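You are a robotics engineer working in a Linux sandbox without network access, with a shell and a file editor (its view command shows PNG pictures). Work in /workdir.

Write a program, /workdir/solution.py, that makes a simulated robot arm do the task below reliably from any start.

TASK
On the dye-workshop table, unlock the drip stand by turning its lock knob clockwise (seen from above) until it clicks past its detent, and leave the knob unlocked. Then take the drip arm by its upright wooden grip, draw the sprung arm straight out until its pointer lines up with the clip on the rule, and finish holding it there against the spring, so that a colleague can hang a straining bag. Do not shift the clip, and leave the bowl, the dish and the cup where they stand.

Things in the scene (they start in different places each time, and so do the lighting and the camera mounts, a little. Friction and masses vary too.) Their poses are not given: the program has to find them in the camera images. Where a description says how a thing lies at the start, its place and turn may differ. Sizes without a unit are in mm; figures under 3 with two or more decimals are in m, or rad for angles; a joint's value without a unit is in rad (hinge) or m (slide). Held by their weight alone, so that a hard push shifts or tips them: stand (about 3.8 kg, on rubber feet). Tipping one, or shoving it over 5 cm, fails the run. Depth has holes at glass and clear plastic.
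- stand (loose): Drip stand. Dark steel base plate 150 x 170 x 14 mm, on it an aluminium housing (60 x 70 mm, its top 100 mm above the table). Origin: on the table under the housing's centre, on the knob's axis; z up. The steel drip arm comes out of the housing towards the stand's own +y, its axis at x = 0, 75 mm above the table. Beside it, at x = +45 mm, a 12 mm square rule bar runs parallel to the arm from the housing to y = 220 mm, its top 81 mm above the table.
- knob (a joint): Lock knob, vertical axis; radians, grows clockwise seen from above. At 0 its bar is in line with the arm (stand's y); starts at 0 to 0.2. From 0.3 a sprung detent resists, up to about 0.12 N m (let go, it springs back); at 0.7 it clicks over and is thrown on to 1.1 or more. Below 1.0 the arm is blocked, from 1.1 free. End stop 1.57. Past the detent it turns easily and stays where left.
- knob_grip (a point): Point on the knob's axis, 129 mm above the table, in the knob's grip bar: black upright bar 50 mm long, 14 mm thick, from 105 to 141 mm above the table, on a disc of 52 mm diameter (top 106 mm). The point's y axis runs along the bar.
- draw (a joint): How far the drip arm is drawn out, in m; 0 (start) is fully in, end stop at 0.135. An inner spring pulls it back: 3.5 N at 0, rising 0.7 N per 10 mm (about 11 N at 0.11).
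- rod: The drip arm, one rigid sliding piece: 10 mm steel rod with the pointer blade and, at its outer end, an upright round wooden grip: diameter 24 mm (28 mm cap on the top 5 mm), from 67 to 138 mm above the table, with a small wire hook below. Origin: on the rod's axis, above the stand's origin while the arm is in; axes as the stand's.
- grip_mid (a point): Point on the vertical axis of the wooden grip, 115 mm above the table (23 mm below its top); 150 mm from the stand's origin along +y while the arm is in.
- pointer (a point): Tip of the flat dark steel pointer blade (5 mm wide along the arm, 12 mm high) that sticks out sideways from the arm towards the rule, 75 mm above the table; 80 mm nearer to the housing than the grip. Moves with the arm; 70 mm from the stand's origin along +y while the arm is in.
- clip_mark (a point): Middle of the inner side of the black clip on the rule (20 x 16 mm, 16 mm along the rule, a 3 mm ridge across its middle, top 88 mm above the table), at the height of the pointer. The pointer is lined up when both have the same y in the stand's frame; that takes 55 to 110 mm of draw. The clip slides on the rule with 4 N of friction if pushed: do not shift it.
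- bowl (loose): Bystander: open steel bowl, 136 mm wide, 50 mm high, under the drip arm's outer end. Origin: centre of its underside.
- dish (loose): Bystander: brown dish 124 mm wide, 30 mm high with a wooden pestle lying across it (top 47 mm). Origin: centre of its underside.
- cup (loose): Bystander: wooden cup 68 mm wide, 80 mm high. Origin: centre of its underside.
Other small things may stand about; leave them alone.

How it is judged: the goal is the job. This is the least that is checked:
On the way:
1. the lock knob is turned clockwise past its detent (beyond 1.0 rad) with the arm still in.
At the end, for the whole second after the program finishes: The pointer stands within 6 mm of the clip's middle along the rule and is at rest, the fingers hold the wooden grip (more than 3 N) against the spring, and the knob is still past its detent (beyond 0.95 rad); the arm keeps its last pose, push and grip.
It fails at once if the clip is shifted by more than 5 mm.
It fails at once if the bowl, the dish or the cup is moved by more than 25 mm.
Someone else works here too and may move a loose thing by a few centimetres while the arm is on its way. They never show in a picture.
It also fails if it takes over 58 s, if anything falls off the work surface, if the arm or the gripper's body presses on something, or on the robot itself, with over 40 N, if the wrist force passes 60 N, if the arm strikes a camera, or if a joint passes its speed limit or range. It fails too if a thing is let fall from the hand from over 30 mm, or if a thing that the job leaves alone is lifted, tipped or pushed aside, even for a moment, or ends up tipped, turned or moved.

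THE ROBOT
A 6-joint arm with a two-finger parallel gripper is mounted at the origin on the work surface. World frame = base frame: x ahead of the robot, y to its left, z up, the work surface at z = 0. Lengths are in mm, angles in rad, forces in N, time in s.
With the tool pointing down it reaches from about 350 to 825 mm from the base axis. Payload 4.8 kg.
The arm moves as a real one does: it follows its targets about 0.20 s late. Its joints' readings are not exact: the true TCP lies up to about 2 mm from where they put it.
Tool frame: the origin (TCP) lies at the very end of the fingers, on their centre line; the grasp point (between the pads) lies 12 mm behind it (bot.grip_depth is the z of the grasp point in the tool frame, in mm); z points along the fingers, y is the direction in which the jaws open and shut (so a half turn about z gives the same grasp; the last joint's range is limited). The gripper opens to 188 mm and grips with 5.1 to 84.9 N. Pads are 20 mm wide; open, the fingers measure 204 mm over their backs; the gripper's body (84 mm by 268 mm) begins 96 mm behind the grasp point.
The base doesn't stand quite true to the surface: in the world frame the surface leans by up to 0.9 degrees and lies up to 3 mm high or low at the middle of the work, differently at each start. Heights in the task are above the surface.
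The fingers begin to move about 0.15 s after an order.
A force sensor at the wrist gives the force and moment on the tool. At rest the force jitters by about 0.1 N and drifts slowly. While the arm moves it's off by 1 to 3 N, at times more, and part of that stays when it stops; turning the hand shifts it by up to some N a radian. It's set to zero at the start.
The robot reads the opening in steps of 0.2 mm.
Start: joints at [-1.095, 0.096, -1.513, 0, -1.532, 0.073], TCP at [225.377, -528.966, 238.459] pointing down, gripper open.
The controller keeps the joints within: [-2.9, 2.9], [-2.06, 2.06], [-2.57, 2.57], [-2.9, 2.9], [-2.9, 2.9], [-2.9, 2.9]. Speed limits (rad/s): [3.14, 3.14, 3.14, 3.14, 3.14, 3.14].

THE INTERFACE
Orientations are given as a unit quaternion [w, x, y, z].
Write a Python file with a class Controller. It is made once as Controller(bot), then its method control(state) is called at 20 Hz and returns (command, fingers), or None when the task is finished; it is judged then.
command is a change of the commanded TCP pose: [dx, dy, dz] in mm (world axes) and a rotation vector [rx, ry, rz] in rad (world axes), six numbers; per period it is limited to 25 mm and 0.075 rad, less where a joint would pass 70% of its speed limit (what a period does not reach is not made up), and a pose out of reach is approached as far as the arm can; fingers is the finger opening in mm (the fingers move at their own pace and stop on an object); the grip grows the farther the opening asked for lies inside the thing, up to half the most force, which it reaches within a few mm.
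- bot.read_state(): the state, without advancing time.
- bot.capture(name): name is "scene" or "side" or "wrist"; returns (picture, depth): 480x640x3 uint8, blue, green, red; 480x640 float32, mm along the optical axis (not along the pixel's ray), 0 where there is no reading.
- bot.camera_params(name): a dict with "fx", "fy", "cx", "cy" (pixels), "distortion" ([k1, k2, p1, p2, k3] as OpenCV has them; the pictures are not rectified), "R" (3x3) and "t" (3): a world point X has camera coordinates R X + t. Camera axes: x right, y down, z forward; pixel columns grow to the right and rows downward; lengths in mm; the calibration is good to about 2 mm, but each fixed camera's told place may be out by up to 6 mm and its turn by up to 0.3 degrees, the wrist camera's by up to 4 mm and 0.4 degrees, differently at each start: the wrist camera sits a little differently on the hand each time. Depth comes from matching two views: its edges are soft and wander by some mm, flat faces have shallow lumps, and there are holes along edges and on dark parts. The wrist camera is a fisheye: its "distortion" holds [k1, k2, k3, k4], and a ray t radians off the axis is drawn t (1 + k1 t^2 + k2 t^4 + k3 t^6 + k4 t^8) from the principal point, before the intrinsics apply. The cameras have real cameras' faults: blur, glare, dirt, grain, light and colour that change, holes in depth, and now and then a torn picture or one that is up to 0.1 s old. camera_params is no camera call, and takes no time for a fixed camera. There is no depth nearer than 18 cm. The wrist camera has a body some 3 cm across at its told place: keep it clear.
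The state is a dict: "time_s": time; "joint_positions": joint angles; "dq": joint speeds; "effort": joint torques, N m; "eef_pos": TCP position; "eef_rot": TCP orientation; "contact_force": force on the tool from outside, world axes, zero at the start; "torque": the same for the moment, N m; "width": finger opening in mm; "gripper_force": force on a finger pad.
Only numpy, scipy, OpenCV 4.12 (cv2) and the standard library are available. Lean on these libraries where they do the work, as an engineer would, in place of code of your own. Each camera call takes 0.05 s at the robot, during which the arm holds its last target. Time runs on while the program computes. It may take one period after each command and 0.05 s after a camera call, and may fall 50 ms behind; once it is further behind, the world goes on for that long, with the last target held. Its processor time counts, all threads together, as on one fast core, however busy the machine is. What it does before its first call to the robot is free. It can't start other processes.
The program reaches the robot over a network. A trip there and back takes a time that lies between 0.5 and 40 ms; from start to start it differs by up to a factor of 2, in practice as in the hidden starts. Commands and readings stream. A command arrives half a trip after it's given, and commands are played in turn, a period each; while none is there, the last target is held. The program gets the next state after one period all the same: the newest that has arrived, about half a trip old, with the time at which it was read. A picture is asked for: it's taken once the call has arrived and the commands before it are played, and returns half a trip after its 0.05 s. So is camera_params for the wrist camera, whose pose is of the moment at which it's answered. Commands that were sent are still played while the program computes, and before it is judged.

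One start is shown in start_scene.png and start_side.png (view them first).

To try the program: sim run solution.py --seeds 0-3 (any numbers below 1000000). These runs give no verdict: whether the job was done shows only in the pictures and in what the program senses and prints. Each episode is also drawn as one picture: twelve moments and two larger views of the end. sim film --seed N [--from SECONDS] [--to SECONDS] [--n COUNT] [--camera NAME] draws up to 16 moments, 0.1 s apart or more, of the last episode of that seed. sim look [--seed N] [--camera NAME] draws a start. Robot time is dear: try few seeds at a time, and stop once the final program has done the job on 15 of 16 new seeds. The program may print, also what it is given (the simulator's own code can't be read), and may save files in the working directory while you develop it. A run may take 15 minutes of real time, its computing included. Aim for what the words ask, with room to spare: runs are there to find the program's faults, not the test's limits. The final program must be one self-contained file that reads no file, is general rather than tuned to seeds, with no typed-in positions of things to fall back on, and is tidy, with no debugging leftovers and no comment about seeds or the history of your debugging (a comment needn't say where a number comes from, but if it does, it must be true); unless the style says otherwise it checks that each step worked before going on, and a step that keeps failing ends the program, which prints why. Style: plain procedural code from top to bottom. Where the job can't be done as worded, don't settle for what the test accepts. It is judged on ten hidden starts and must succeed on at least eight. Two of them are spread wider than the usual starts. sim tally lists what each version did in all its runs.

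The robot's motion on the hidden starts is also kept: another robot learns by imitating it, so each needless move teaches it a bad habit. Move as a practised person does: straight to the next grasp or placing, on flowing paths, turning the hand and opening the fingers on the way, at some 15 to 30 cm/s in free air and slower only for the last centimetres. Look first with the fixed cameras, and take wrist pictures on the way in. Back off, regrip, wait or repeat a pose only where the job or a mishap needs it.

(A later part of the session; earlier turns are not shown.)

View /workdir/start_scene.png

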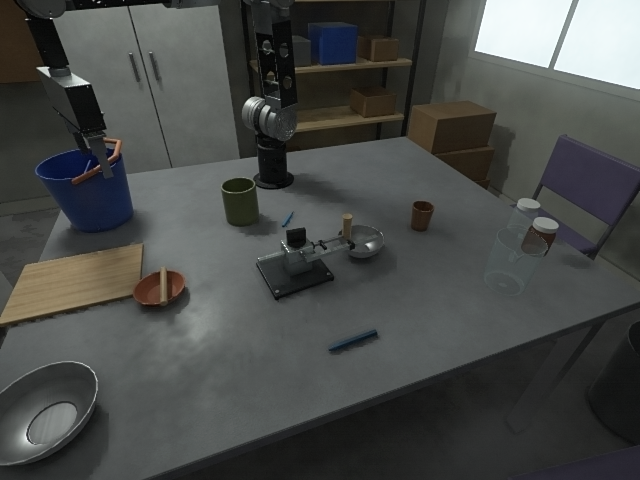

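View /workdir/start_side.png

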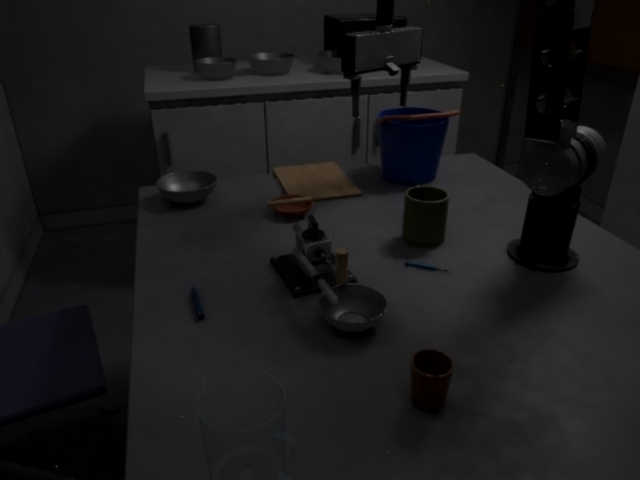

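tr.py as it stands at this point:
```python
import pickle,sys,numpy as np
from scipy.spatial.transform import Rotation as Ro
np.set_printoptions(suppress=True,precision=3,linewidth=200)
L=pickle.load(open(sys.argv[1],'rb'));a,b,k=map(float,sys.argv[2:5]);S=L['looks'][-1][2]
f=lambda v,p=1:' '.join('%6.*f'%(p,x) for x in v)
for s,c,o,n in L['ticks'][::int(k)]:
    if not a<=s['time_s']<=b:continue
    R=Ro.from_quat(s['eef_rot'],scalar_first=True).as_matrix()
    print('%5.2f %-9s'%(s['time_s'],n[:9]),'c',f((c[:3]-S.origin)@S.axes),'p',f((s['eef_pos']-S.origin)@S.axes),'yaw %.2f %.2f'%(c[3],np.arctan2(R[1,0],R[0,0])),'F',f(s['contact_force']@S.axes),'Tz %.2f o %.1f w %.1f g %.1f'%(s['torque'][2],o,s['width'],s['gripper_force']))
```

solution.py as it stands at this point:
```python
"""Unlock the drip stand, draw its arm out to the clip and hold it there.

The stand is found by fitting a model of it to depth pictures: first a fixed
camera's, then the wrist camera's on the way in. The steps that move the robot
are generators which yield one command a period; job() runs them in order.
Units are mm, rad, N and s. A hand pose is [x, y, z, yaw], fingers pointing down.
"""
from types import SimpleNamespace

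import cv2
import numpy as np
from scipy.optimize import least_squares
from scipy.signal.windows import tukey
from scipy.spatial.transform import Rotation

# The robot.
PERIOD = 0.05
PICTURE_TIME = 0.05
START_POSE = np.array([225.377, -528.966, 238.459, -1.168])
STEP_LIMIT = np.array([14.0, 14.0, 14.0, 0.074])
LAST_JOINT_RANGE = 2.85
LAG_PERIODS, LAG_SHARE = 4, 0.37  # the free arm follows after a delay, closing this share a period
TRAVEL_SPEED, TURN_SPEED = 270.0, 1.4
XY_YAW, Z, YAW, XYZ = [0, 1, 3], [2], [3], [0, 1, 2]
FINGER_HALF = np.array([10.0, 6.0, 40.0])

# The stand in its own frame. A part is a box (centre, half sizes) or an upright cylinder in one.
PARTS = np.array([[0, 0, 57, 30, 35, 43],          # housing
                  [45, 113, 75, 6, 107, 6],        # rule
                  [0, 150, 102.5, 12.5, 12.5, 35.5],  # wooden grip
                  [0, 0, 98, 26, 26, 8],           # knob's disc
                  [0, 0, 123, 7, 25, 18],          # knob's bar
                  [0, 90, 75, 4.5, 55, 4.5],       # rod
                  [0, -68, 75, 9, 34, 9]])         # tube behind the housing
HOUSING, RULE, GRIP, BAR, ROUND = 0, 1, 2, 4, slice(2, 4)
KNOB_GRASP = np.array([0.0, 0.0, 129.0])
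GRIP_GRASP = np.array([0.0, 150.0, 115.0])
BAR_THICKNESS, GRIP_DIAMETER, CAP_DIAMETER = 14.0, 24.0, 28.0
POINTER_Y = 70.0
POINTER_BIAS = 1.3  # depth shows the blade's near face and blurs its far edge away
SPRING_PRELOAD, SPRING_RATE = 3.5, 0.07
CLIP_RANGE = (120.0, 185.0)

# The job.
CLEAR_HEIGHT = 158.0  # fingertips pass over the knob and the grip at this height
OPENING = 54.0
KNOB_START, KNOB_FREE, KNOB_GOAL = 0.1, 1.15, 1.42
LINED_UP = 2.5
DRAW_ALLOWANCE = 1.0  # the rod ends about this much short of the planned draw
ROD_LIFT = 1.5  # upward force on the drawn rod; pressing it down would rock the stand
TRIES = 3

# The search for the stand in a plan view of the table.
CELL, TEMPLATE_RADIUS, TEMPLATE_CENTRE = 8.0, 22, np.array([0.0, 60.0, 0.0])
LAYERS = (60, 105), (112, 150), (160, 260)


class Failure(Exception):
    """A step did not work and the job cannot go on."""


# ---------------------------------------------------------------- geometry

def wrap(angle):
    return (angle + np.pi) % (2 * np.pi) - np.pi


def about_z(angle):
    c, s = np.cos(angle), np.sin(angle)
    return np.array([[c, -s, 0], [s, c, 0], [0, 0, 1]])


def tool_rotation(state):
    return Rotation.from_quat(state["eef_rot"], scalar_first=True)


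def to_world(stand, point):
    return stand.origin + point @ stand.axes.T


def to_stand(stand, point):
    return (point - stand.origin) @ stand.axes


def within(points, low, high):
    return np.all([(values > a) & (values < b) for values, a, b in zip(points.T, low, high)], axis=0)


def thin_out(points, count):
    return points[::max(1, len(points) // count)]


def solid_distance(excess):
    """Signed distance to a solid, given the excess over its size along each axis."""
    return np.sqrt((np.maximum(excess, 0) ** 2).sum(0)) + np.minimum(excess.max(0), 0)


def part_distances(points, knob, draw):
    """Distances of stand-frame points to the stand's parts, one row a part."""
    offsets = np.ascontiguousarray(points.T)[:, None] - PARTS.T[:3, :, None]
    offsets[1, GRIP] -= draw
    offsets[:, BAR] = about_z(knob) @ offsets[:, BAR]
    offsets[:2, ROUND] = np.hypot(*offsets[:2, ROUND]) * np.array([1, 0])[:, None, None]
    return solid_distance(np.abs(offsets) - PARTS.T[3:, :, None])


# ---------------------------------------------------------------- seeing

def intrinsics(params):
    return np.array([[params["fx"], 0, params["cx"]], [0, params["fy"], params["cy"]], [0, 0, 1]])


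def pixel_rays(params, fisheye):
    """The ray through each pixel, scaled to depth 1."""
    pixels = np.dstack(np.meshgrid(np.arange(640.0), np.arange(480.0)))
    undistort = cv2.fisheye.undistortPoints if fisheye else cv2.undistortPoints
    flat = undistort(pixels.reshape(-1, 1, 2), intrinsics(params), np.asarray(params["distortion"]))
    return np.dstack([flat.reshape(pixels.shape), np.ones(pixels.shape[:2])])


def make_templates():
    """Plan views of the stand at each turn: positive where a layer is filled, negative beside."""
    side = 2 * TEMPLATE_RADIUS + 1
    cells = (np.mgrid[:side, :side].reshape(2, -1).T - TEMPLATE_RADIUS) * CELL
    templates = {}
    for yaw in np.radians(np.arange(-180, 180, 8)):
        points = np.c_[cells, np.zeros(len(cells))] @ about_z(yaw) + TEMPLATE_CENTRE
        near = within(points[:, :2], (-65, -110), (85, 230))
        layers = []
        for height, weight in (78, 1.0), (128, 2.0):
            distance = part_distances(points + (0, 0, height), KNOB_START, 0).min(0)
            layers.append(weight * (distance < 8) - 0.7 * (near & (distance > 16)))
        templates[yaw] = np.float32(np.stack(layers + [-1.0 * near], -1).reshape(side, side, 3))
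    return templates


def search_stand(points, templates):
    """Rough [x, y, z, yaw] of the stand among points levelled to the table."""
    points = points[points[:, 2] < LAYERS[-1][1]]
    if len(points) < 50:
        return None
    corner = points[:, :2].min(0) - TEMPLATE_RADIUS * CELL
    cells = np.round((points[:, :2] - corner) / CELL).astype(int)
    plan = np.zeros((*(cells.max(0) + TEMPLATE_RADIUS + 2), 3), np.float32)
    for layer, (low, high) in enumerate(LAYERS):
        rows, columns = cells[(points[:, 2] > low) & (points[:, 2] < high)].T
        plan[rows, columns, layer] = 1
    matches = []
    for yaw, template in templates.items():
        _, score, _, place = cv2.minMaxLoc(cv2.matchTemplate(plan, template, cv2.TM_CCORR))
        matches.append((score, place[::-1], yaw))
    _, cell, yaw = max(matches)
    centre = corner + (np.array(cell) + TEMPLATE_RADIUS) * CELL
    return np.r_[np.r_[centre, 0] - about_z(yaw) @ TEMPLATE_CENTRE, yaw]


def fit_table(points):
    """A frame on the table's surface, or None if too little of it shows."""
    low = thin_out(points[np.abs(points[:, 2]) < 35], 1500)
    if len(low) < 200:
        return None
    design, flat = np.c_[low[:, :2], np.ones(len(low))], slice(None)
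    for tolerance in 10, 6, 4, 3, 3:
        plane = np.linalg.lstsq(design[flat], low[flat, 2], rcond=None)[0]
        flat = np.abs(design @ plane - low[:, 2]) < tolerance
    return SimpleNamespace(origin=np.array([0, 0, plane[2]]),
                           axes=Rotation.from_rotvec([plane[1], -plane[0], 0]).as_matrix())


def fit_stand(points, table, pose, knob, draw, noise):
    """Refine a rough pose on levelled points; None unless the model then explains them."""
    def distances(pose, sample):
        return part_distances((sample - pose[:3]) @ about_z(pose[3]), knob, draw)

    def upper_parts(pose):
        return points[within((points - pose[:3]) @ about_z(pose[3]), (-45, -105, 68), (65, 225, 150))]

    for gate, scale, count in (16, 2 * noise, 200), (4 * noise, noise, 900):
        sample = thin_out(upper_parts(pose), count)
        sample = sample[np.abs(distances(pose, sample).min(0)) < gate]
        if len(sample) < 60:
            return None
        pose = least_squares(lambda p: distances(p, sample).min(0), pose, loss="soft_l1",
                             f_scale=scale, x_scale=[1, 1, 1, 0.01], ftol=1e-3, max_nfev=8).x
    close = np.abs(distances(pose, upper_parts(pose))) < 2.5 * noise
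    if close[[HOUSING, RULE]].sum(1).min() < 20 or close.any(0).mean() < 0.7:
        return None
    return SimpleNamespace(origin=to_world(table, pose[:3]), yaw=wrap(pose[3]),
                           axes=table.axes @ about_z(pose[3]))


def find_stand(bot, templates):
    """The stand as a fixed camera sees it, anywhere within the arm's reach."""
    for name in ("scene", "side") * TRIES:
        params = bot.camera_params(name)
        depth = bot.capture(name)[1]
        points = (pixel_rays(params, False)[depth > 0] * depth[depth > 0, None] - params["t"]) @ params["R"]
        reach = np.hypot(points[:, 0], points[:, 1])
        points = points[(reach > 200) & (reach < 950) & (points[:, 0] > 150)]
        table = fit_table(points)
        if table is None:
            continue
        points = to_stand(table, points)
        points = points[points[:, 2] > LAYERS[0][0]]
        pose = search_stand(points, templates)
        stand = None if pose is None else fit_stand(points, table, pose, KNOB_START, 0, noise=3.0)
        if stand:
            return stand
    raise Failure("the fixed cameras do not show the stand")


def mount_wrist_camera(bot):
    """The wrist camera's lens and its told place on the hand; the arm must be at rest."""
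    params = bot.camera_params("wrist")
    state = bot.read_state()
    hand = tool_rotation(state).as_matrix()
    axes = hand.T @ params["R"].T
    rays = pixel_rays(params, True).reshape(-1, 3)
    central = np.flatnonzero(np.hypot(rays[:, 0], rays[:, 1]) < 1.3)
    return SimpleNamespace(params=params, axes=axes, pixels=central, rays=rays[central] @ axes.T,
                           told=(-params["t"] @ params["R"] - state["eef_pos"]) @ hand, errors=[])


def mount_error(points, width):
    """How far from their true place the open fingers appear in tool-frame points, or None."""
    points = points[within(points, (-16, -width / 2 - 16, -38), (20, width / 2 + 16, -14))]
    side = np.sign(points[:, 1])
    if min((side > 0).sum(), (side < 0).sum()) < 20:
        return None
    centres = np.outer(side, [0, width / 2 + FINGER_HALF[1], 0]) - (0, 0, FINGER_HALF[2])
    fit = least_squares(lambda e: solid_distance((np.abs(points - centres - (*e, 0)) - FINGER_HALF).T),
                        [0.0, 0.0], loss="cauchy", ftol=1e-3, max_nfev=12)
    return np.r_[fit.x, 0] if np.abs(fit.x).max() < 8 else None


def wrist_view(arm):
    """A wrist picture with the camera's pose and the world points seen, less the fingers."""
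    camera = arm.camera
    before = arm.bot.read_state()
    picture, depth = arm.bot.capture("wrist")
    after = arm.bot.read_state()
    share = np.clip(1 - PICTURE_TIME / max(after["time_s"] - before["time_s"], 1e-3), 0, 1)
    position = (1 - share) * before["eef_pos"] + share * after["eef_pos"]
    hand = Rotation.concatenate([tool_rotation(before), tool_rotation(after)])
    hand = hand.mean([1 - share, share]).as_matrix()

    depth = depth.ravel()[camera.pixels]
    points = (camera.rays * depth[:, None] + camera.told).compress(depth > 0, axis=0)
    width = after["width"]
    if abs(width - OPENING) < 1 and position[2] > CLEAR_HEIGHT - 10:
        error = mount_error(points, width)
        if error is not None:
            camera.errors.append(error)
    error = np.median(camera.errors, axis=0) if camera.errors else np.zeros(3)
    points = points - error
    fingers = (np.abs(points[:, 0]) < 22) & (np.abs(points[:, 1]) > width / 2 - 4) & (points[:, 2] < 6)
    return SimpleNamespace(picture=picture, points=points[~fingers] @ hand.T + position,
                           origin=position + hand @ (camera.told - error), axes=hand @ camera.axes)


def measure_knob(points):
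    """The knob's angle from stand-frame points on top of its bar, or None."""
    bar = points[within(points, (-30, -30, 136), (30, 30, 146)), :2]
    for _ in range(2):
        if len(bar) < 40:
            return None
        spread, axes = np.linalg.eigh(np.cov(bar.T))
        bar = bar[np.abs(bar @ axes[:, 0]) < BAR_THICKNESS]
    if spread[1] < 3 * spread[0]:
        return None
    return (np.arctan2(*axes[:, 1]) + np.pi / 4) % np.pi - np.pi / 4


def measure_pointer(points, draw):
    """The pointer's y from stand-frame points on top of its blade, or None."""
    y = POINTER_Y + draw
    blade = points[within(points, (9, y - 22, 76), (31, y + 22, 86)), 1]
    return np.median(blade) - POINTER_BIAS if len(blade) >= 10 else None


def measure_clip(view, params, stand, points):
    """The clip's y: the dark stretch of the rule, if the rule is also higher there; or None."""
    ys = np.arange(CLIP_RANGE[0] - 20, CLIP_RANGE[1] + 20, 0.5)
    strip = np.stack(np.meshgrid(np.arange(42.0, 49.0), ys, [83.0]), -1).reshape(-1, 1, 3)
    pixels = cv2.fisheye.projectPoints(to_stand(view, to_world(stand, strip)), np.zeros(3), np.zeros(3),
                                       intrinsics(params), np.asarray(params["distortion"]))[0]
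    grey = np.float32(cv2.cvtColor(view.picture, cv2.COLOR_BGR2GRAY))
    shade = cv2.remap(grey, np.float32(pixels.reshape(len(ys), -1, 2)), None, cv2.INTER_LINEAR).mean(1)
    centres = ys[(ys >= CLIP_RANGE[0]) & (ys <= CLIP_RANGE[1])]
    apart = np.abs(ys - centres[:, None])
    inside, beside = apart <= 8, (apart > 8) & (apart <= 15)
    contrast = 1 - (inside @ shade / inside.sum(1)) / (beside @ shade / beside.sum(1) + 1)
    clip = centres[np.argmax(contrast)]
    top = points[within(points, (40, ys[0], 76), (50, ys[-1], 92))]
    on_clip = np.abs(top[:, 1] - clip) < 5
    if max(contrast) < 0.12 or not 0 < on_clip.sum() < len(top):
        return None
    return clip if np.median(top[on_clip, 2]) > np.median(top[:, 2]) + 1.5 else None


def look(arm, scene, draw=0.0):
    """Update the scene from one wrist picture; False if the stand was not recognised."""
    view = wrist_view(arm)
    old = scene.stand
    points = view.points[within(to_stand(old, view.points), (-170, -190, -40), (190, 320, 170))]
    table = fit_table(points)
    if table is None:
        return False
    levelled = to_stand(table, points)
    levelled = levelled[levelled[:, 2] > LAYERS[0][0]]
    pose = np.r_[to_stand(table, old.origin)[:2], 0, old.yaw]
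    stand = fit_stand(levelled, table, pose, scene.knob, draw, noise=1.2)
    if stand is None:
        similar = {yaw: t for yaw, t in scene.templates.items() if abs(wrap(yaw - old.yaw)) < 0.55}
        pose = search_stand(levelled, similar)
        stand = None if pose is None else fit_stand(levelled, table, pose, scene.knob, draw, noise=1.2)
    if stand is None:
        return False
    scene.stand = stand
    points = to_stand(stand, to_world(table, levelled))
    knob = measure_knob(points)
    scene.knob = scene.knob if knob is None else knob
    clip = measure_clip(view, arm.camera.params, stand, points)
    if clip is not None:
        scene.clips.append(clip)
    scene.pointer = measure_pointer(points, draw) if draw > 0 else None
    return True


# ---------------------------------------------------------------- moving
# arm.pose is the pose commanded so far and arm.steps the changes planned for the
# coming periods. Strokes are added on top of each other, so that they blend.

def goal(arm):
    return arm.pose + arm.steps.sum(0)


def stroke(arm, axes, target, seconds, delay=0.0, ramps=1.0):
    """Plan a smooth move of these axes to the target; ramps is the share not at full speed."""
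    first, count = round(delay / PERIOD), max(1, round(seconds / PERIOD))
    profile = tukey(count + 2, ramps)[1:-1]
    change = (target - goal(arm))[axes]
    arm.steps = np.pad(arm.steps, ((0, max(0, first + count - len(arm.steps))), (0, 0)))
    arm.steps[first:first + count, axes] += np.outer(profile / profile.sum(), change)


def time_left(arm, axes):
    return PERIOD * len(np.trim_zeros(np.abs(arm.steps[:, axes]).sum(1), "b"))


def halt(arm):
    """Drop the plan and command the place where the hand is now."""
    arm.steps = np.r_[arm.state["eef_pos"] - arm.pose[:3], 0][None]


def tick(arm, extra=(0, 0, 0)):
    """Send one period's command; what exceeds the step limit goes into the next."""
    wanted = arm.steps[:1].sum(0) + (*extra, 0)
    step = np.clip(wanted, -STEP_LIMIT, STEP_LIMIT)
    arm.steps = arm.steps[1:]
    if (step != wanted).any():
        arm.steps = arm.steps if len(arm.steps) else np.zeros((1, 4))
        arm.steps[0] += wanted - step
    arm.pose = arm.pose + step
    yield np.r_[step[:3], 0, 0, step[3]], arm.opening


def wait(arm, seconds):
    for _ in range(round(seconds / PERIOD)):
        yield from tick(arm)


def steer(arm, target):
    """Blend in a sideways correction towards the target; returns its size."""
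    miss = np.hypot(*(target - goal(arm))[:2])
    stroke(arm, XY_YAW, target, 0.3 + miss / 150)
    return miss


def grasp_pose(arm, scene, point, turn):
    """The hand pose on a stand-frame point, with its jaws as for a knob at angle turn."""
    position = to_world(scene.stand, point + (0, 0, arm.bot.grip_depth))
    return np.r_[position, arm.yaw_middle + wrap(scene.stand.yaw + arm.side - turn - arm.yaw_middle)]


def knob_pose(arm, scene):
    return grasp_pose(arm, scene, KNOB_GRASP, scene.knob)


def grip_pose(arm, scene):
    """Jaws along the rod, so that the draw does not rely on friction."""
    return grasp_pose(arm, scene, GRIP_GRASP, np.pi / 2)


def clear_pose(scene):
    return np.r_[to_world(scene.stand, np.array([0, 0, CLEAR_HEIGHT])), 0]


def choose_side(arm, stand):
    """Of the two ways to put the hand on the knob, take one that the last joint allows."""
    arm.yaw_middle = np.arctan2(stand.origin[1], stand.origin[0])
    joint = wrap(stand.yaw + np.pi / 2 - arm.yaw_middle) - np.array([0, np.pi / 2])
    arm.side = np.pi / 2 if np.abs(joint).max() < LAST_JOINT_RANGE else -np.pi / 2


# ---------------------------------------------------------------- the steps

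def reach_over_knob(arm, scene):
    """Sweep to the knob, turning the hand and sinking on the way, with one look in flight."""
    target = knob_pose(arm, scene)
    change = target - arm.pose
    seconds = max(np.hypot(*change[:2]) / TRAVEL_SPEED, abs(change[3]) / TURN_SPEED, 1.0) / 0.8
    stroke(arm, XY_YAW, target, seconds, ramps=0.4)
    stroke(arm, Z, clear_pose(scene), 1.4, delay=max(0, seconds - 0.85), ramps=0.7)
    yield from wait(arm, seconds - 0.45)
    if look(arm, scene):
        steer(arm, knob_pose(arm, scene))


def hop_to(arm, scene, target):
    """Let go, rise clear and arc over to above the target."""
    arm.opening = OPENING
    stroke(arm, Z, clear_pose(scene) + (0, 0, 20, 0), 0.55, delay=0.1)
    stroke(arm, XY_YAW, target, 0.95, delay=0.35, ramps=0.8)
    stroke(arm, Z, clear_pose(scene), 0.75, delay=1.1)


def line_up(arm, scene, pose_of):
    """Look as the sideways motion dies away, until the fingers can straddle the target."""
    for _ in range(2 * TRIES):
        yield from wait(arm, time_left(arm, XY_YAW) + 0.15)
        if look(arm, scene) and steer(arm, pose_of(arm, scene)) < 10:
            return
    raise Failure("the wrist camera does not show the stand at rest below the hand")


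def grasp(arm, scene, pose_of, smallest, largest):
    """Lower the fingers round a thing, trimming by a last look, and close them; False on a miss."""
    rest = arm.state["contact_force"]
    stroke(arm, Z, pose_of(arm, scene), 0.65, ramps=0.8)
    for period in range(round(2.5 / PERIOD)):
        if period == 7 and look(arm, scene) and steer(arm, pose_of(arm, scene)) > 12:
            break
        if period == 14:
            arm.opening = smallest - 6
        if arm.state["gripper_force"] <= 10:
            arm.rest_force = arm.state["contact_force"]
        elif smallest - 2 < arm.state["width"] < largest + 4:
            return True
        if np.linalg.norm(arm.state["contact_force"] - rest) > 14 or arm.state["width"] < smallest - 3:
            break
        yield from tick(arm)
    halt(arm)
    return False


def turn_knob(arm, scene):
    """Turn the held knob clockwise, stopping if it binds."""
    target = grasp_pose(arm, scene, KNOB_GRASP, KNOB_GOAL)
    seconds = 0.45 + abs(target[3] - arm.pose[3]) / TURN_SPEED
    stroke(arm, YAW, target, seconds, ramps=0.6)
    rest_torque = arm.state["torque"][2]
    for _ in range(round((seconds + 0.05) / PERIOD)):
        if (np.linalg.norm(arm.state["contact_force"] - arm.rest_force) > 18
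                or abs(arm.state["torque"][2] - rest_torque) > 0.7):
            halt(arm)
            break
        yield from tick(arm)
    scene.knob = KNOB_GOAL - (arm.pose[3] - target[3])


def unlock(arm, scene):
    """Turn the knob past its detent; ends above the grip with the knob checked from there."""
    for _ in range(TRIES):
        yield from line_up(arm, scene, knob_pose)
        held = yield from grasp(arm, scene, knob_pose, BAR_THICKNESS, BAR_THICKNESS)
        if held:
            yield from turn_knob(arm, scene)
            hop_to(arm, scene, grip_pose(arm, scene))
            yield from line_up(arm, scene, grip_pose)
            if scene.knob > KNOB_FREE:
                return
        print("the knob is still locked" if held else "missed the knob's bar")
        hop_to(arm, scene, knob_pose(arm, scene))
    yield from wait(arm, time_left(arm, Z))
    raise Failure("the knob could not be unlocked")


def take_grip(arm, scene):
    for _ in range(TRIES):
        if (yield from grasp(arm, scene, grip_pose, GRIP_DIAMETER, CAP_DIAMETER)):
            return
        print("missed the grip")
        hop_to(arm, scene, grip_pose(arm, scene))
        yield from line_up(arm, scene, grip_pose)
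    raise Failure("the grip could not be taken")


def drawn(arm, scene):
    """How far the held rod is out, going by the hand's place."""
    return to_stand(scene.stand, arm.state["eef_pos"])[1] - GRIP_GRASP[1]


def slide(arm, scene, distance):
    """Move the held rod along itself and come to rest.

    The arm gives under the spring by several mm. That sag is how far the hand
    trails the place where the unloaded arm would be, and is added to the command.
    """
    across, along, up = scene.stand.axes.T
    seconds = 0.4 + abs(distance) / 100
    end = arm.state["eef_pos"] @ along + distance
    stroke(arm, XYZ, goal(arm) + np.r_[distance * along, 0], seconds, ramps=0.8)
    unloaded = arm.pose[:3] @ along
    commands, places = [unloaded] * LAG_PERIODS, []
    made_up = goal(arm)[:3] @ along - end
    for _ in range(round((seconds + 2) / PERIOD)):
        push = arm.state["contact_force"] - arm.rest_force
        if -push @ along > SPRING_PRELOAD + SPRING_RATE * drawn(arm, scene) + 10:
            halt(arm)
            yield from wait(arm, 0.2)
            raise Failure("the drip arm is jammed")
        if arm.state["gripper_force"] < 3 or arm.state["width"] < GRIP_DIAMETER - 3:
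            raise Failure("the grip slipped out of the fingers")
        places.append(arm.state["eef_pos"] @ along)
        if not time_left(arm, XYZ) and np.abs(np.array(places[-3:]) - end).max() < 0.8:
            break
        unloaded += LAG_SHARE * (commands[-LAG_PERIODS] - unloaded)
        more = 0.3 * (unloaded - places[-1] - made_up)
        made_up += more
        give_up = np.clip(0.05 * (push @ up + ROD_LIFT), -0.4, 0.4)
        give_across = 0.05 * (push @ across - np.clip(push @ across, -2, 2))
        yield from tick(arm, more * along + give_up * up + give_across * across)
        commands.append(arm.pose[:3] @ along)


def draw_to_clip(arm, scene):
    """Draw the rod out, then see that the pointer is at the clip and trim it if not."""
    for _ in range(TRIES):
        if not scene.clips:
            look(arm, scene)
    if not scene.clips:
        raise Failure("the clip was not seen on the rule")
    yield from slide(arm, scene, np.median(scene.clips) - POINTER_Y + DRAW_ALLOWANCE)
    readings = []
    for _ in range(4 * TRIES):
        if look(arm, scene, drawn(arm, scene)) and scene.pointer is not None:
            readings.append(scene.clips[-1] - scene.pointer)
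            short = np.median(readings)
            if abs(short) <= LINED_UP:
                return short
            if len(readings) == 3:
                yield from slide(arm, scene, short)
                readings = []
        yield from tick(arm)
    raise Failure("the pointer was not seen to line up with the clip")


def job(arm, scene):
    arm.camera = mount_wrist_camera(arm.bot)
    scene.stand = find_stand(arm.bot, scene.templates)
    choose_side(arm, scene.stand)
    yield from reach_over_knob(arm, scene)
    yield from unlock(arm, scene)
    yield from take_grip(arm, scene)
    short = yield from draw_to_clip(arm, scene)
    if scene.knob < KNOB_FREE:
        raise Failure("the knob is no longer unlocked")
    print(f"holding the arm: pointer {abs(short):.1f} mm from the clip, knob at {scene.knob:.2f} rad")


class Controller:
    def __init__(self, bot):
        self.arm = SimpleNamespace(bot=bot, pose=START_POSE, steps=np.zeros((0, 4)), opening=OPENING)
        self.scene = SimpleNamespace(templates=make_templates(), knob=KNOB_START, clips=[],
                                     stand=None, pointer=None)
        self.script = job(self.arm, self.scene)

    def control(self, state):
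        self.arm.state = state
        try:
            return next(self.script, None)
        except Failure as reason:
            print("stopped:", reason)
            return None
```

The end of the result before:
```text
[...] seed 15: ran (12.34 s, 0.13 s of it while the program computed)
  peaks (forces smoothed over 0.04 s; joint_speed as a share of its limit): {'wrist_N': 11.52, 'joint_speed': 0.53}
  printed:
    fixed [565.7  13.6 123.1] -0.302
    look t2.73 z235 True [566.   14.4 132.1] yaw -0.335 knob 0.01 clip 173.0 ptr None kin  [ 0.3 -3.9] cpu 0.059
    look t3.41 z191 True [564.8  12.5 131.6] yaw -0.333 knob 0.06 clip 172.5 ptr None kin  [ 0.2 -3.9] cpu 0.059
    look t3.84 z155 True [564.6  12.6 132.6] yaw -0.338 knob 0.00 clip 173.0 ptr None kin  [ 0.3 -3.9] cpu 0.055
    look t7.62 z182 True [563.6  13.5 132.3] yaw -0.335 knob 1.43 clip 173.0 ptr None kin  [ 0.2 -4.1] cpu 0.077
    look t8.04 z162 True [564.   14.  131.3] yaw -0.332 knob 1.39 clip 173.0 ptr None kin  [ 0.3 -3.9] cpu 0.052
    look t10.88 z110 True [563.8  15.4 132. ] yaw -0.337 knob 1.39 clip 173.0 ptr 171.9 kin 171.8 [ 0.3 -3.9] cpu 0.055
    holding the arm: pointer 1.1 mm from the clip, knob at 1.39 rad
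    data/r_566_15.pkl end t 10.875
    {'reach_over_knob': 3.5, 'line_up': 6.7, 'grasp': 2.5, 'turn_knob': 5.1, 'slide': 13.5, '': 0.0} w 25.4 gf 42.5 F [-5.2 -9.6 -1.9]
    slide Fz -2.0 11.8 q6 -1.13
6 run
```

```bash
cd /workdir; python3 tr.py data/r_566_15.pkl 8.6 11 1 | cut -c1-130; python3 - <<'E'
import pickle,glob,numpy as np
np.set_printoptions(suppress=True,precision=1,linewidth=220)
for f in sorted(glob.glob('data/r_*')+glob.glob('old/r_*')):
    L=pickle.load(open(f,'rb'));S=L['looks'][-1][2];T=[t for t in L['ticks'] if t[3]=='slide'];i=[t[3] for t in L['ticks']].index('slide')
    F0=L['ticks'][i-2][0]['contact_force'];p0=T[0][0]['eef_pos'];r=p0[:2]/np.hypot(*p0[:2])
    print(f,'radial share %.2f'%(r@S.axes[:2,1]),'cz end %.1f'%((T[-1][1][:3]-T[0][1][:3])@S.axes[:,2]))
    print('  Fz',np.array([(t[0]['contact_force']-F0)[2] for t in T[:36:2]]));print('  z ',np.array([(t[0]['eef_pos']-p0)@S.axes[:,2] for t in T[:36:2]]))
    print('  e2',np.array([t[0]['effort'][1] for t in T[:36:2]]));print('  e3',np.array([t[0]['effort'][2] for t in T[:36:2]]))
E
```

```text
 8.62 grasp     c   -0.0  148.8  103.9 p   -0.1  148.7  106.4 yaw -0.33 -0.33 F   -1.2    0.4   -1.3 Tz 0.01 o 18.0 w 54.1 g 0.0
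 8.68 grasp     c   -0.0  148.8  103.9 p   -0.0  148.8  105.5 yaw -0.33 -0.33 F   -1.2    0.1   -1.5 Tz 0.03 o 18.0 w 52.2 g 0.0
 8.72 grasp     c   -0.0  148.8  103.9 p    0.0  148.8  105.0 yaw -0.33 -0.33 F   -1.1    0.2   -1.3 Tz 0.00 o 18.0 w 44.3 g 0.0
 8.78 grasp     c   -0.0  148.8  103.9 p    0.0  148.9  104.7 yaw -0.33 -0.33 F   -0.9   -0.1   -1.2 Tz 0.02 o 18.0 w 33.5 g 0.0
 8.82 slide     c   -0.0  148.9  104.0 p   -0.1  147.0  104.6 yaw -0.33 -0.33 F    0.3   -2.3   -1.5 Tz 0.03 o 18.0 w 25.8 g 42.5
 8.88 slide     c   -0.0  149.3  104.1 p    0.1  146.9  104.7 yaw -0.33 -0.33 F   -2.7    1.9    0.1 Tz 0.02 o 18.0 w 25.4 g 42.5
 8.93 slide     c   -0.1  150.2  104.2 p   -0.0  147.0  104.6 yaw -0.33 -0.33 F    0.3   -2.2   -1.0 Tz 0.02 o 18.0 w 25.4 g 42.5
 8.97 slide     c   -0.1  151.6  104.3 p    0.1  146.9  104.6 yaw -0.33 -0.33 F   -1.8    0.7   -0.3 Tz 0.02 o 18.0 w 25.4 g 42.4
 9.03 slide     c   -0.1  153.8  104.5 p   -0.0  146.9  104.6 yaw -0.33 -0.33 F   -0.3   -1.3   -0.4 Tz 0.00 o 18.0 w 25.4 g 42.4
 9.07 slide     c   -0.1  156.7  104.7 p    0.0  146.9  104.6 yaw -0.33 -0.33 F   -0.8   -0.4    2.2 Tz 0.02 o 18.0 w 25.4 g 42.4
 9.12 slide     c   -0.1  160.5  105.1 p   -0.0  147.0  104.4 yaw -0.33 -0.33 F   -0.5   -0.8    5.0 Tz 0.03 o 18.0 w 25.4 g 42.4
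 9.18 slide     c   -0.1  165.2  105.5 p   -0.0  147.0  104.3 yaw -0.33 -0.33 F   -1.4   -1.4    8.2 Tz 0.08 o 18.0 w 25.4 g 42.4
 9.22 slide     c   -0.3  170.7  105.9 p    0.2  147.1  104.2 yaw -0.33 -0.33 F   -5.5   -3.9   10.7 Tz 0.10 o 18.0 w 25.4 g 42.4
 9.28 slide     c   -0.4  176.8  106.3 p    0.1  148.1  104.2 yaw -0.33 -0.34 F   -5.0   -5.7   10.3 Tz 0.09 o 18.0 w 25.4 g 42.4
 9.32 slide     c   -0.5  182.8  106.7 p    0.1  151.5  104.2 yaw -0.33 -0.33 F   -4.2   -4.2    8.1 Tz 0.10 o 18.0 w 25.4 g 42.4
 9.38 slide     c   -0.6  188.8  107.1 p   -0.0  154.8  104.2 yaw -0.33 -0.34 F   -4.8   -5.1    7.9 Tz 0.09 o 18.0 w 25.4 g 42.4
 9.43 slide     c   -0.8  194.7  107.5 p   -0.1  158.8  104.2 yaw -0.33 -0.34 F   -4.4   -5.0    7.0 Tz 0.09 o 18.0 w 25.4 g 42.4
 9.47 slide     c   -0.8  200.7  107.9 p   -0.2  163.3  104.2 yaw -0.33 -0.34 F   -3.7   -5.6    5.4 Tz 0.08 o 18.0 w 25.4 g 42.4
 9.53 slide     c   -0.9  206.8  108.3 p   -0.2  168.1  104.3 yaw -0.33 -0.34 F   -4.1   -5.5    5.2 Tz 0.08 o 18.0 w 25.4 g 42.5
 9.57 slide     c   -1.0  213.0  108.7 p   -0.3  173.2  104.3 yaw -0.33 -0.33 F   -4.2   -6.9    3.8 Tz 0.07 o 18.0 w 25.4 g 42.5
 9.62 slide     c   -1.1  219.2  109.0 p   -0.4  178.4  104.3 yaw -0.33 -0.33 F   -4.6   -6.9    3.1 Tz 0.08 o 18.0 w 25.4 g 42.5
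 9.68 slide     c   -1.3  225.4  109.2 p   -0.5  183.7  104.4 yaw -0.33 -0.33 F   -4.4   -7.0    1.8 Tz 0.06 o 18.0 w 25.4 g 42.5
 9.72 slide     c   -1.4  231.5  109.4 p   -0.6  189.2  104.4 yaw -0.33 -0.33 F   -4.4   -7.5    2.0 Tz 0.08 o 18.0 w 25.4 g 42.5
 9.78 slide     c   -1.4  237.3  109.6 p   -0.6  194.7  104.4 yaw -0.33 -0.33 F   -3.9   -8.5    0.5 Tz 0.08 o 18.0 w 25.4 g 42.5
 9.82 slide     c   -1.5  242.7  109.8 p   -0.7  200.3  104.4 yaw -0.33 -0.33 F   -3.8   -8.0    0.5 Tz 0.09 o 18.0 w 25.4 g 42.5
 9.88 slide     c   -1.6  247.5  109.9 p   -0.8  206.0  104.4 yaw -0.33 -0.33 F   -4.0   -8.4   -0.4 Tz 0.06 o 18.0 w 25.4 g 42.5
 9.93 slide     c   -1.7  251.6  110.0 p   -0.8  211.6  104.4 yaw -0.33 -0.34 F   -4.7   -8.3    0.0 Tz 0.07 o 18.0 w 25.4 g 42.5
 9.97 slide     c   -1.8  254.9  110.1 p   -0.9  217.2  104.4 yaw -0.33 -0.33 F   -4.3   -8.6   -0.6 Tz 0.07 o 18.0 w 25.4 g 42.5
10.03 slide     c   -1.8  257.5  110.2 p   -0.8  222.7  104.4 yaw -0.33 -0.34 F   -3.2   -8.7   -1.2 Tz 0.04 o 18.0 w 25.4 g 42.5
10.07 slide     c   -1.9  259.3  110.3 p   -0.7  227.7  104.4 yaw -0.33 -0.34 F   -2.6   -9.1   -1.4 Tz 0.05 o 18.0 w 25.4 g 42.5
10.12 slide     c   -1.9  260.6  110.3 p   -0.7  232.2  104.4 yaw -0.33 -0.34 F   -3.6  -10.2   -1.8 Tz 0.06 o 18.0 w 25.4 g 42.5
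10.18 slide     c   -1.9  261.3  110.3 p   -0.8  236.2  104.4 yaw -0.33 -0.34 F   -2.9  -10.2   -2.4 Tz 0.06 o 18.0 w 25.4 g 42.5
10.22 slide     c   -1.9  261.8  110.4 p   -0.8  239.5  104.4 yaw -0.33 -0.34 F   -3.0  -10.3   -1.7 Tz 0.06 o 18.0 w 25.4 g 42.5
10.28 slide     c   -1.9  262.1  110.4 p   -0.7  242.3  104.4 yaw -0.33 -0.34 F   -3.0  -10.6   -2.2 Tz 0.05 o 18.0 w 25.4 g 42.5
10.32 slide     c   -1.9  262.5  110.4 p   -0.7  244.4  104.4 yaw -0.33 -0.34 F   -2.8  -10.6   -2.6 Tz 0.05 o 18.0 w 25.4 g 42.5
10.38 slide     c   -1.9  262.7  110.4 p   -0.7  246.0  104.4 yaw -0.33 -0.34 F   -2.7  -10.4   -2.8 Tz 0.05 o 18.0 w 25.4 g 42.4
10.43 slide     c   -1.9  262.9  110.4 p   -0.7  247.2  104.4 yaw -0.33 -0.34 F   -2.4  -10.5   -3.1 Tz 0.04 o 18.0 w 25.4 g 42.5
10.47 slide     c   -1.9  263.1  110.4 p   -0.7  248.1  104.4 yaw -0.33 -0.34 F   -2.4  -10.5   -2.7 Tz 0.07 o 18.0 w 25.4 g 42.5
10.53 slide     c   -1.9  263.2  110.4 p   -0.7  248.7  104.4 yaw -0.33 -0.34 F   -2.6  -10.8   -2.8 Tz 0.05 o 18.0 w 25.4 g 42.5
10.57 slide     c   -1.9  263.4  110.4 p   -0.7  249.2  104.4 yaw -0.33 -0.34 F   -2.4  -10.8   -2.7 Tz 0.05 o 18.0 w 25.4 g 42.5
10.62 slide     c   -1.9  263.5  110.3 p   -0.7  249.6  104.4 yaw -0.33 -0.34 F   -2.4  -11.0   -3.1 Tz 0.04 o 18.0 w 25.4 g 42.5
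10.68 slide     c   -1.9  263.5  110.3 p   -0.6  249.9  104.4 yaw -0.33 -0.34 F   -2.2  -11.0   -3.1 Tz 0.05 o 18.0 w 25.4 g 42.5
10.72 slide     c   -1.9  263.6  110.3 p   -0.6  250.1  104.4 yaw -0.33 -0.34 F   -2.2  -10.9   -3.0 Tz 0.04 o 18.0 w 25.4 g 42.5
10.78 slide     c   -1.9  263.6  110.3 p   -0.6  250.3  104.4 yaw -0.33 -0.34 F   -2.4  -10.9   -3.0 Tz 0.05 o 18.0 w 25.4 g 42.5
10.82 slide     c   -1.9  263.7  110.3 p   -0.6  250.4  104.4 yaw -0.33 -0.34 F   -2.5  -10.9   -3.0 Tz 0.05 o 18.0 w 25.4 g 42.5
10.88           c   -1.9  263.7  110.3 p   -0.6  250.6  104.4 yaw -0.33 -0.34 F   -2.6  -10.9   -2.9 Tz 0.06 o 18.0 w 25.4 g 42.5
data/r_465_-42.pkl radial share 0.44 cz end 5.4
  Fz [ 0.9  2.   2.6  7.2 10.3  9.2  7.3  4.8  2.1  1.1  0.  -0.7 -0.7 -0.5 -0.7 -1.  -0.9 -1.1]
  z  [ 0.   0.  -0.  -0.2 -0.3 -0.4 -0.3 -0.3 -0.2 -0.2 -0.2 -0.2 -0.2 -0.2 -0.2 -0.2 -0.2 -0.2]
  e2 [ -7.8  -7.1  -6.7  -4.5  -3.   -3.9  -5.   -6.8  -8.2  -9.5 -10.7 -11.6 -12.1 -12.2 -12.2 -12.3 -12.3 -12.4]
  e3 [13.4 12.8 13.5 18.  19.4 21.7 22.8 23.9 25.2 26.3 27.  27.4 27.6 27.9 28.1 28.2 28.2 28.4]
data/r_531_-148.pkl radial share -0.20 cz end 3.2
  Fz [ 1.1  2.1  2.5  3.9  7.2  6.8  5.1  2.1  0.3 -0.7 -2.9 -2.6 -2.6 -2.5 -2.6 -2.6 -1.8 -1.4]
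  z  [ 0.   0.  -0.  -0.1 -0.2 -0.3 -0.3 -0.3 -0.2 -0.2 -0.2 -0.3 -0.3 -0.3 -0.4 -0.4 -0.4 -0.4]
  e2 [ -7.5  -6.9  -7.7 -12.1 -22.1 -25.7 -26.3 -27.2 -28.1 -28.8 -29.2 -29.4 -29.4 -29.4 -29.2 -29.  -28.9 -28.6]
  e3 [13.3 12.7 12.4 11.8 10.2 10.5 11.2 12.1 13.1 13.9 14.5 14.8 14.7 14.6 14.5 14.3 14.2 14.1]
data/r_540_-18.pkl radial share 0.53 cz end 7.5
  Fz [ 0.9  1.5  1.5  7.4  9.7  9.5  8.4  6.5  4.6  2.8  2.7  1.7  1.5  1.3  0.2  0.2 -0.3 -0.6]
  z  [ 0.  -0.  -0.  -0.2 -0.4 -0.4 -0.3 -0.2 -0.1  0.   0.2  0.2  0.3  0.4  0.4  0.5  0.5  0.6]
  e2 [-15.2 -14.  -13.9 -11.2  -9.7 -10.3 -11.1 -12.8 -14.3 -15.7 -16.8 -18.  -19.1 -19.9 -20.5 -20.7 -21.  -21.2]
  e3 [13.3 12.7 13.8 19.  19.9 22.7 23.1 24.1 25.3 26.4 27.3 27.9 28.2 28.7 28.9 29.4 29.7 29.9]
data/r_553_-44.pkl radial share 0.41 cz end 5.6
  Fz [ 3.5  1.2  1.6  5.7 11.6  9.8  8.   5.7  2.8  1.  -0.6 -0.8 -0.4 -1.  -1.3 -1.4 -1.6 -1.9]
  z  [ 0.   0.   0.  -0.1 -0.4 -0.4 -0.3 -0.3 -0.2 -0.2 -0.2 -0.2 -0.2 -0.2 -0.3 -0.3 -0.3 -0.3]
  e2 [-14.  -13.2 -11.4 -11.2  -8.3  -8.9 -10.4 -12.1 -13.9 -15.3 -16.5 -17.5 -18.4 -19.1 -19.6 -19.8 -19.9 -19.9]
  e3 [14.3 13.4 14.3 18.5 22.  22.7 23.9 25.1 26.6 27.7 28.7 29.1 29.7 29.8 29.9 30.1 30.2 30.3]
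data/r_566_15.pkl radial share 0.55 cz end 6.3
  Fz [-0.2  0.3  0.8  6.3 12.   9.4  8.3  6.5  4.3  3.3  1.8  1.3  0.  -0.6 -0.5 -1.3 -1.8 -1.5]
  z  [ 0.  -0.   0.  -0.2 -0.4 -0.4 -0.4 -0.4 -0.3 -0.3 -0.2 -0.2 -0.2 -0.2 -0.2 -0.2 -0.2 -0.2]
  e2 [-17.4 -16.6 -16.5 -13.7 -10.9 -11.8 -13.2 -14.8 -16.5 -18.  -19.3 -20.6 -21.8 -22.9 -23.6 -23.9 -24.  -24. ]
  e3 [14.  13.  14.  19.1 21.6 22.3 23.4 24.6 25.9 27.1 28.3 29.  29.2 29.5 29.6 29.9 30.1 30.3]
data/r_584_-154.pkl radial share 0.18 cz end 5.4
  Fz [ 1.5  1.2  1.2  3.8  8.6  9.3  7.5  5.1  3.4  1.9  0.5 -1.  -1.1 -1.2 -1.2 -1.  -1.  -0.9]
  z  [ 0.   0.   0.  -0.1 -0.3 -0.4 -0.3 -0.2 -0.1 -0.1  0.   0.1  0.1  0.1  0.1  0.2  0.2  0.2]
  e2 [-15.4 -14.9 -13.7 -13.9 -11.1 -10.9 -12.1 -13.3 -14.4 -15.7 -16.7 -17.5 -17.8 -18.  -18.2 -18.1 -18.2 -18.2]
  e3 [13.6 12.9 13.3 15.7 21.  22.4 23.2 24.1 25.1 26.1 26.7 27.1 27.4 27.7 27.8 27.9 28.  28. ]
old/r_475_-273.pkl radial share -0.27 cz end 3.1
  Fz [ 0.   0.6  1.2  3.3  5.6  6.6  4.7  2.6 -0.2 -2.4 -3.8 -3.8 -3.7 -2.8 -1.9 -2.1 -1.8 -1.9]
  z  [ 0.  -0.  -0.1 -0.1 -0.3 -0.3 -0.3 -0.3 -0.2 -0.2 -0.2 -0.2 -0.3 -0.4 -0.4 -0.5 -0.5 -0.5]
  e2 [ -6.1  -5.4  -6.6 -12.2 -24.9 -23.8 -24.5 -25.4 -26.4 -27.1 -27.5 -27.5 -27.3 -26.9 -26.7 -26.5 -26.6 -26.5]
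  e3 [13.  12.3 12.4 11.   9.3  9.8 10.8 11.9 13.  13.7 14.3 14.5 14.6 14.7 14.5 14.4 14.3 14.3]
old/r_508_-25.pkl radial share -0.01 cz end 3.8
  Fz [ 1.4  1.9  1.9  1.6  1.1 -1.5  2.   5.4  6.4  5.1  3.6  1.4  0.  -1.4 -2.4 -2.  -1.8 -1.8]
  z  [ 0.  -0.   0.   0.   0.   0.  -0.1 -0.3 -0.4 -0.4 -0.4 -0.4 -0.3 -0.2 -0.2 -0.2 -0.2 -0.2]
  e2 [-4.8 -4.  -4.2 -4.5 -4.7 -4.1 -4.9 -3.2 -2.6 -3.2 -4.2 -5.2 -5.9 -6.3 -6.6 -6.7 -6.6 -6.4]
  e3 [13.5 12.7 12.5 12.5 13.2 15.3 17.9 21.  21.8 22.8 23.8 24.7 25.4 25.9 26.2 26.3 26.3 26.2]
old/r_548_-267.pkl radial share 0.14 cz end 1.8
  Fz [ 0.1 -0.1  0.   1.7  3.8  6.7  6.8  7.8  7.   6.9  6.3  5.9  5.4  5.2  4.3  4.1  3.9  3.4]
  z  [ 0.   0.   0.  -0.  -0.2 -0.4 -0.5 -0.6 -0.7 -0.7 -0.7 -0.7 -0.7 -0.7 -0.7 -0.6 -0.7 -0.7]
  e2 [-15.5 -15.4 -14.5 -14.8 -13.5 -11.7 -11.7 -11.9 -12.5 -13.  -13.5 -13.7 -13.9 -14.1 -14.4 -14.6 -14.5 -14.6]
  e3 [13.6 13.6 14.  15.7 20.2 21.2 21.8 22.2 22.5 22.8 23.1 23.4 23.7 23.7 24.1 24.1 24.3 24.4]
old/r_569_-71.pkl radial share 0.16 cz end 5.3
  Fz [ 0.8  1.   1.   2.5  6.9  6.9  6.   4.   2.4  1.5  1.1 -0.  -0.1 -0.4 -0.4 -0.6 -0.1 -0.9]
  z  [ 0.   0.   0.  -0.  -0.2 -0.3 -0.3 -0.2 -0.1 -0.   0.1  0.1  0.1  0.1  0.1  0.2  0.2  0.2]
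  e2 [-13.3 -12.3 -11.6 -12.3  -9.8  -9.8 -10.  -11.1 -12.3 -13.3 -14.  -14.7 -15.3 -15.5 -15.8 -16.  -16.1 -16.1]
  e3 [13.6 12.9 12.9 14.3 18.3 21.4 21.6 22.5 23.6 24.4 25.  25.7 26.1 26.5 26.5 26.9 26.9 27.2]
```

```bash
cd /workdir; python3 - <<'E'
s=open('solution.py').read()
def rep(a,b):
    global s
    assert a in s,a
    s=s.replace(a,b)
rep('''    yield from slide(arm, scene, np.median(scene.clips)''','''    stroke(arm, Z, goal(arm) + (0, 0, ARM_DIP, 0), 0.3)
    yield from slide(arm, scene, np.median(scene.clips)''')
rep('XY_YAW, Z,','ARM_DIP = 3.0  # the hand sinks at least this much as it takes up a pull\nXY_YAW, Z,')
rep('ROD_LIFT), -0.4, 0.4)','ROD_LIFT), -0.5, 0.5)')
open('solution.py','w').write(s)
E
mv data/r_* old/; cat solution.py devtail.py > dev.py; sim run dev.py --seeds 15-19 | grep -v drawn
```

```text
seed 15: ran (12.34 s, 0.13 s of it while the program computed)
  peaks (forces smoothed over 0.04 s; joint_speed as a share of its limit): {'wrist_N': 11.17, 'joint_speed': 0.53}
  printed:
    fixed [565.7  13.6 123.1] -0.302
    look t2.73 z235 True [566.   14.4 132.1] yaw -0.335 knob 0.01 clip 173.0 ptr None kin  [ 0.3 -3.9] cpu 0.074
    look t3.41 z191 True [564.8  12.5 131.6] yaw -0.333 knob 0.06 clip 172.5 ptr None kin  [ 0.2 -3.9] cpu 0.077
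    look t3.84 z155 True [564.6  12.6 132.6] yaw -0.338 knob 0.00 clip 173.0 ptr None kin  [ 0.3 -3.9] cpu 0.076
    look t7.62 z182 True [563.6  13.5 132.3] yaw -0.335 knob 1.43 clip 173.0 ptr None kin  [ 0.2 -4.1] cpu 0.077
    look t8.04 z162 True [564.   14.  131.3] yaw -0.332 knob 1.39 clip 173.0 ptr None kin  [ 0.3 -3.9] cpu 0.074
    look t10.88 z110 True [563.6  15.2 132. ] yaw -0.337 knob 1.39 clip 173.5 ptr 171.9 kin 171.8 [ 0.3 -3.9] cpu 0.066
    holding the arm: pointer 1.6 mm from the clip, knob at 1.39 rad
    data/r_566_15.pkl end t 10.875
    {'reach_over_knob': 3.5, 'line_up': 6.7, 'grasp': 2.5, 'turn_knob': 5.1, 'slide': 9.3, '': 0.0} w 25.4 gf 42.5 F [-5.6 -9.5 -1.8]
    slide Fz -6.7 3.8 q6 -1.13
seed 16: ran (11.96 s, 0.12 s of it while the program computed)
  peaks (forces smoothed over 0.04 s; joint_speed as a share of its limit): {'wrist_N': 11.33, 'joint_speed': 0.49}
  printed:
    fixed [514.3 -20.4 126.1] -0.107
    look t2.46 z234 True [512.2 -26.8 136.5] yaw -0.143 knob 0.19 clip 178.0 ptr None kin  [-1.9 -1.2] cpu 0.058
    look t3.12 z192 True [510.6 -26.7 136.6] yaw -0.138 knob 0.21 clip 178.0 ptr None kin  [-2. -1.] cpu 0.064
    look t3.55 z157 True [510.3 -26.7 136.6] yaw -0.137 knob 0.20 clip 178.0 ptr None kin  [-2. -1.] cpu 0.082
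    look t7.17 z186 True [508.3 -26.9 137. ] yaw -0.137 knob 1.42 clip 179.5 ptr None kin  [-2.1 -1.1] cpu 0.087
    look t7.59 z164 True [508.3 -26.3 136.8] yaw -0.140 knob 1.44 clip 178.5 ptr None kin  [-2.  -1.2] cpu 0.053
    look t10.51 z110 True [507.6 -25.4 137.2] yaw -0.141 knob 1.44 clip 179.5 ptr 177.6 kin 178.4 [-2.  -1.2] cpu 0.068
    holding the arm: pointer 1.9 mm from the clip, knob at 1.44 rad
    data/r_513_-20.pkl end t 10.5083
    {'reach_over_knob': 4.3, 'line_up': 6.1, 'grasp': 3.4, 'turn_knob': 1.7, 'slide': 11.8, '': 0.0} w 25.4 gf 42.5 F [ -2.9 -11.   -1.4]
    slide Fz -9.0 3.7 q6 -1.21
seed 17: ran (11.11 s, 0.13 s of it while the program computed)
  peaks (forces smoothed over 0.04 s; joint_speed as a share of its limit): {'wrist_N': 7.81, 'joint_speed': 0.5}
  printed:
    fixed [ 516.  -245.4  127.8] -0.089
    look t2.08 z238 True [ 512.7 -242.8  129.7] yaw -0.116 knob 0.18 clip 125.5 ptr None kin  [ 1.5 -2.1] cpu 0.050
    look t2.77 z194 True [ 509.5 -244.5  129.4] yaw -0.126 knob 0.18 clip 126.5 ptr None kin  [ 1.5 -1.9] cpu 0.057
    look t3.20 z158 True [ 509.2 -244.6  130.3] yaw -0.125 knob 0.15 clip 126.5 ptr None kin  [ 1.5 -1.6] cpu 0.054
    look t6.88 z180 True [ 506.5 -246.2  130.2] yaw -0.124 knob 1.41 clip 127.0 ptr None kin  [ 1.5 -1.6] cpu 0.063
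    look t7.31 z160 True [ 506.  -246.3  129.4] yaw -0.127 knob 1.41 clip 127.5 ptr None kin  [ 1.5 -1.6] cpu 0.054
    look t9.64 z107 True [ 505.7 -246.2  131.2] yaw -0.127 knob 1.41 clip 128.0 ptr 127.1 kin 127.6 [ 1.5 -1.6] cpu 0.078
    holding the arm: pointer 0.9 mm from the clip, knob at 1.41 rad
    data/r_516_-244.pkl end t 9.6417
    {'reach_over_knob': 3.6, 'line_up': 5.0, 'grasp': 2.5, 'turn_knob': 2.0, 'slide': 9.7, '': 0.0} w 25.4 gf 42.5 F [-0.1 -7.6 -2.1]
    slide Fz -4.0 1.3 q6 -1.66
seed 18: ran (11.01 s, 0.12 s of it while the program computed)
  peaks (forces smoothed over 0.04 s; joint_speed as a share of its limit): {'wrist_N': 10.51, 'joint_speed': 0.49}
  printed:
    fixed [ 584.9 -196.1  124.6] -0.286
    look t2.01 z234 True [ 584.3 -195.6  134.2] yaw -0.310 knob 0.18 clip 126.0 ptr None kin  [-2.5 -0.3] cpu 0.058
    look t2.69 z190 True [ 581.5 -198.   134.3] yaw -0.315 knob 0.21 clip 127.0 ptr None kin  [-2.5 -0.2] cpu 0.055
    look t3.12 z157 True [ 581.7 -197.6  134. ] yaw -0.314 knob 0.21 clip 126.5 ptr None kin  [-2.5 -0.2] cpu 0.061
    look t6.75 z184 True [ 579.3 -197.7  134.7] yaw -0.310 knob 1.39 clip 127.0 ptr None kin  [-2.5 -0.2] cpu 0.063
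    look t7.17 z162 True [ 579.2 -197.7  134.6] yaw -0.311 knob 1.40 clip 127.0 ptr None kin  [-2.5 -0.3] cpu 0.056
    look t9.55 z111 True [ 578.3 -197.3  134.8] yaw -0.314 knob 1.40 clip 127.0 ptr 127.7 kin 127.5 [-2.5 -0.3] cpu 0.048
    holding the arm: pointer 0.7 mm from the clip, knob at 1.40 rad
    data/r_586_-195.pkl end t 9.55
    {'reach_over_knob': 4.8, 'line_up': 5.8, 'grasp': 3.1, 'turn_knob': 5.8, 'slide': 10.7, '': 0.0} w 25.4 gf 42.5 F [-0.  -8.4 -1.2]
    slide Fz -8.1 3.3 q6 -1.33
seed 19: ran (11.97 s, 0.09 s of it while the program computed)
  peaks (forces smoothed over 0.04 s; joint_speed as a share of its limit): {'wrist_N': 11.21, 'joint_speed': 0.51}
  printed:
    fixed [482.1 -11.3 134.1] -0.276
    look t2.43 z235 True [482.3  -8.1 129.8] yaw -0.305 knob 0.03 clip 169.0 ptr None kin  [-1.3 -2.7] cpu 0.077
    look t3.12 z197 True [479.4  -9.1 129.2] yaw -0.310 knob 0.07 clip 170.0 ptr None kin  [-1.2 -2.8] cpu 0.078
    look t3.55 z164 True [480.2  -8.9 129.3] yaw -0.305 knob 0.04 clip 169.5 ptr None kin  [-1.2 -2.9] cpu 0.055
    look t7.38 z179 True [477.8 -10.7 129.5] yaw -0.310 knob 1.39 clip 171.0 ptr None kin  [-1.2 -2.9] cpu 0.055
    look t7.81 z159 True [477.6  -9.5 129.3] yaw -0.311 knob 1.42 clip 170.0 ptr None kin  [-1.2 -2.9] cpu 0.078
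    look t10.49 z107 True [476.9  -9.5 129.8] yaw -0.310 knob 1.42 clip 171.0 ptr 170.6 kin 170.5 [-1.2 -2.9] cpu 0.077
    holding the arm: pointer 0.4 mm from the clip, knob at 1.42 rad
    data/r_482_-10.pkl end t 10.4917
    {'reach_over_knob': 4.5, 'line_up': 5.6, 'grasp': 3.0, 'turn_knob': 3.1, 'slide': 11.1, '': 0.0} w 25.4 gf 42.5 F [-5.3 -9.8 -2.1]
    slide Fz -6.9 3.8 q6 -1.16
5 run
```

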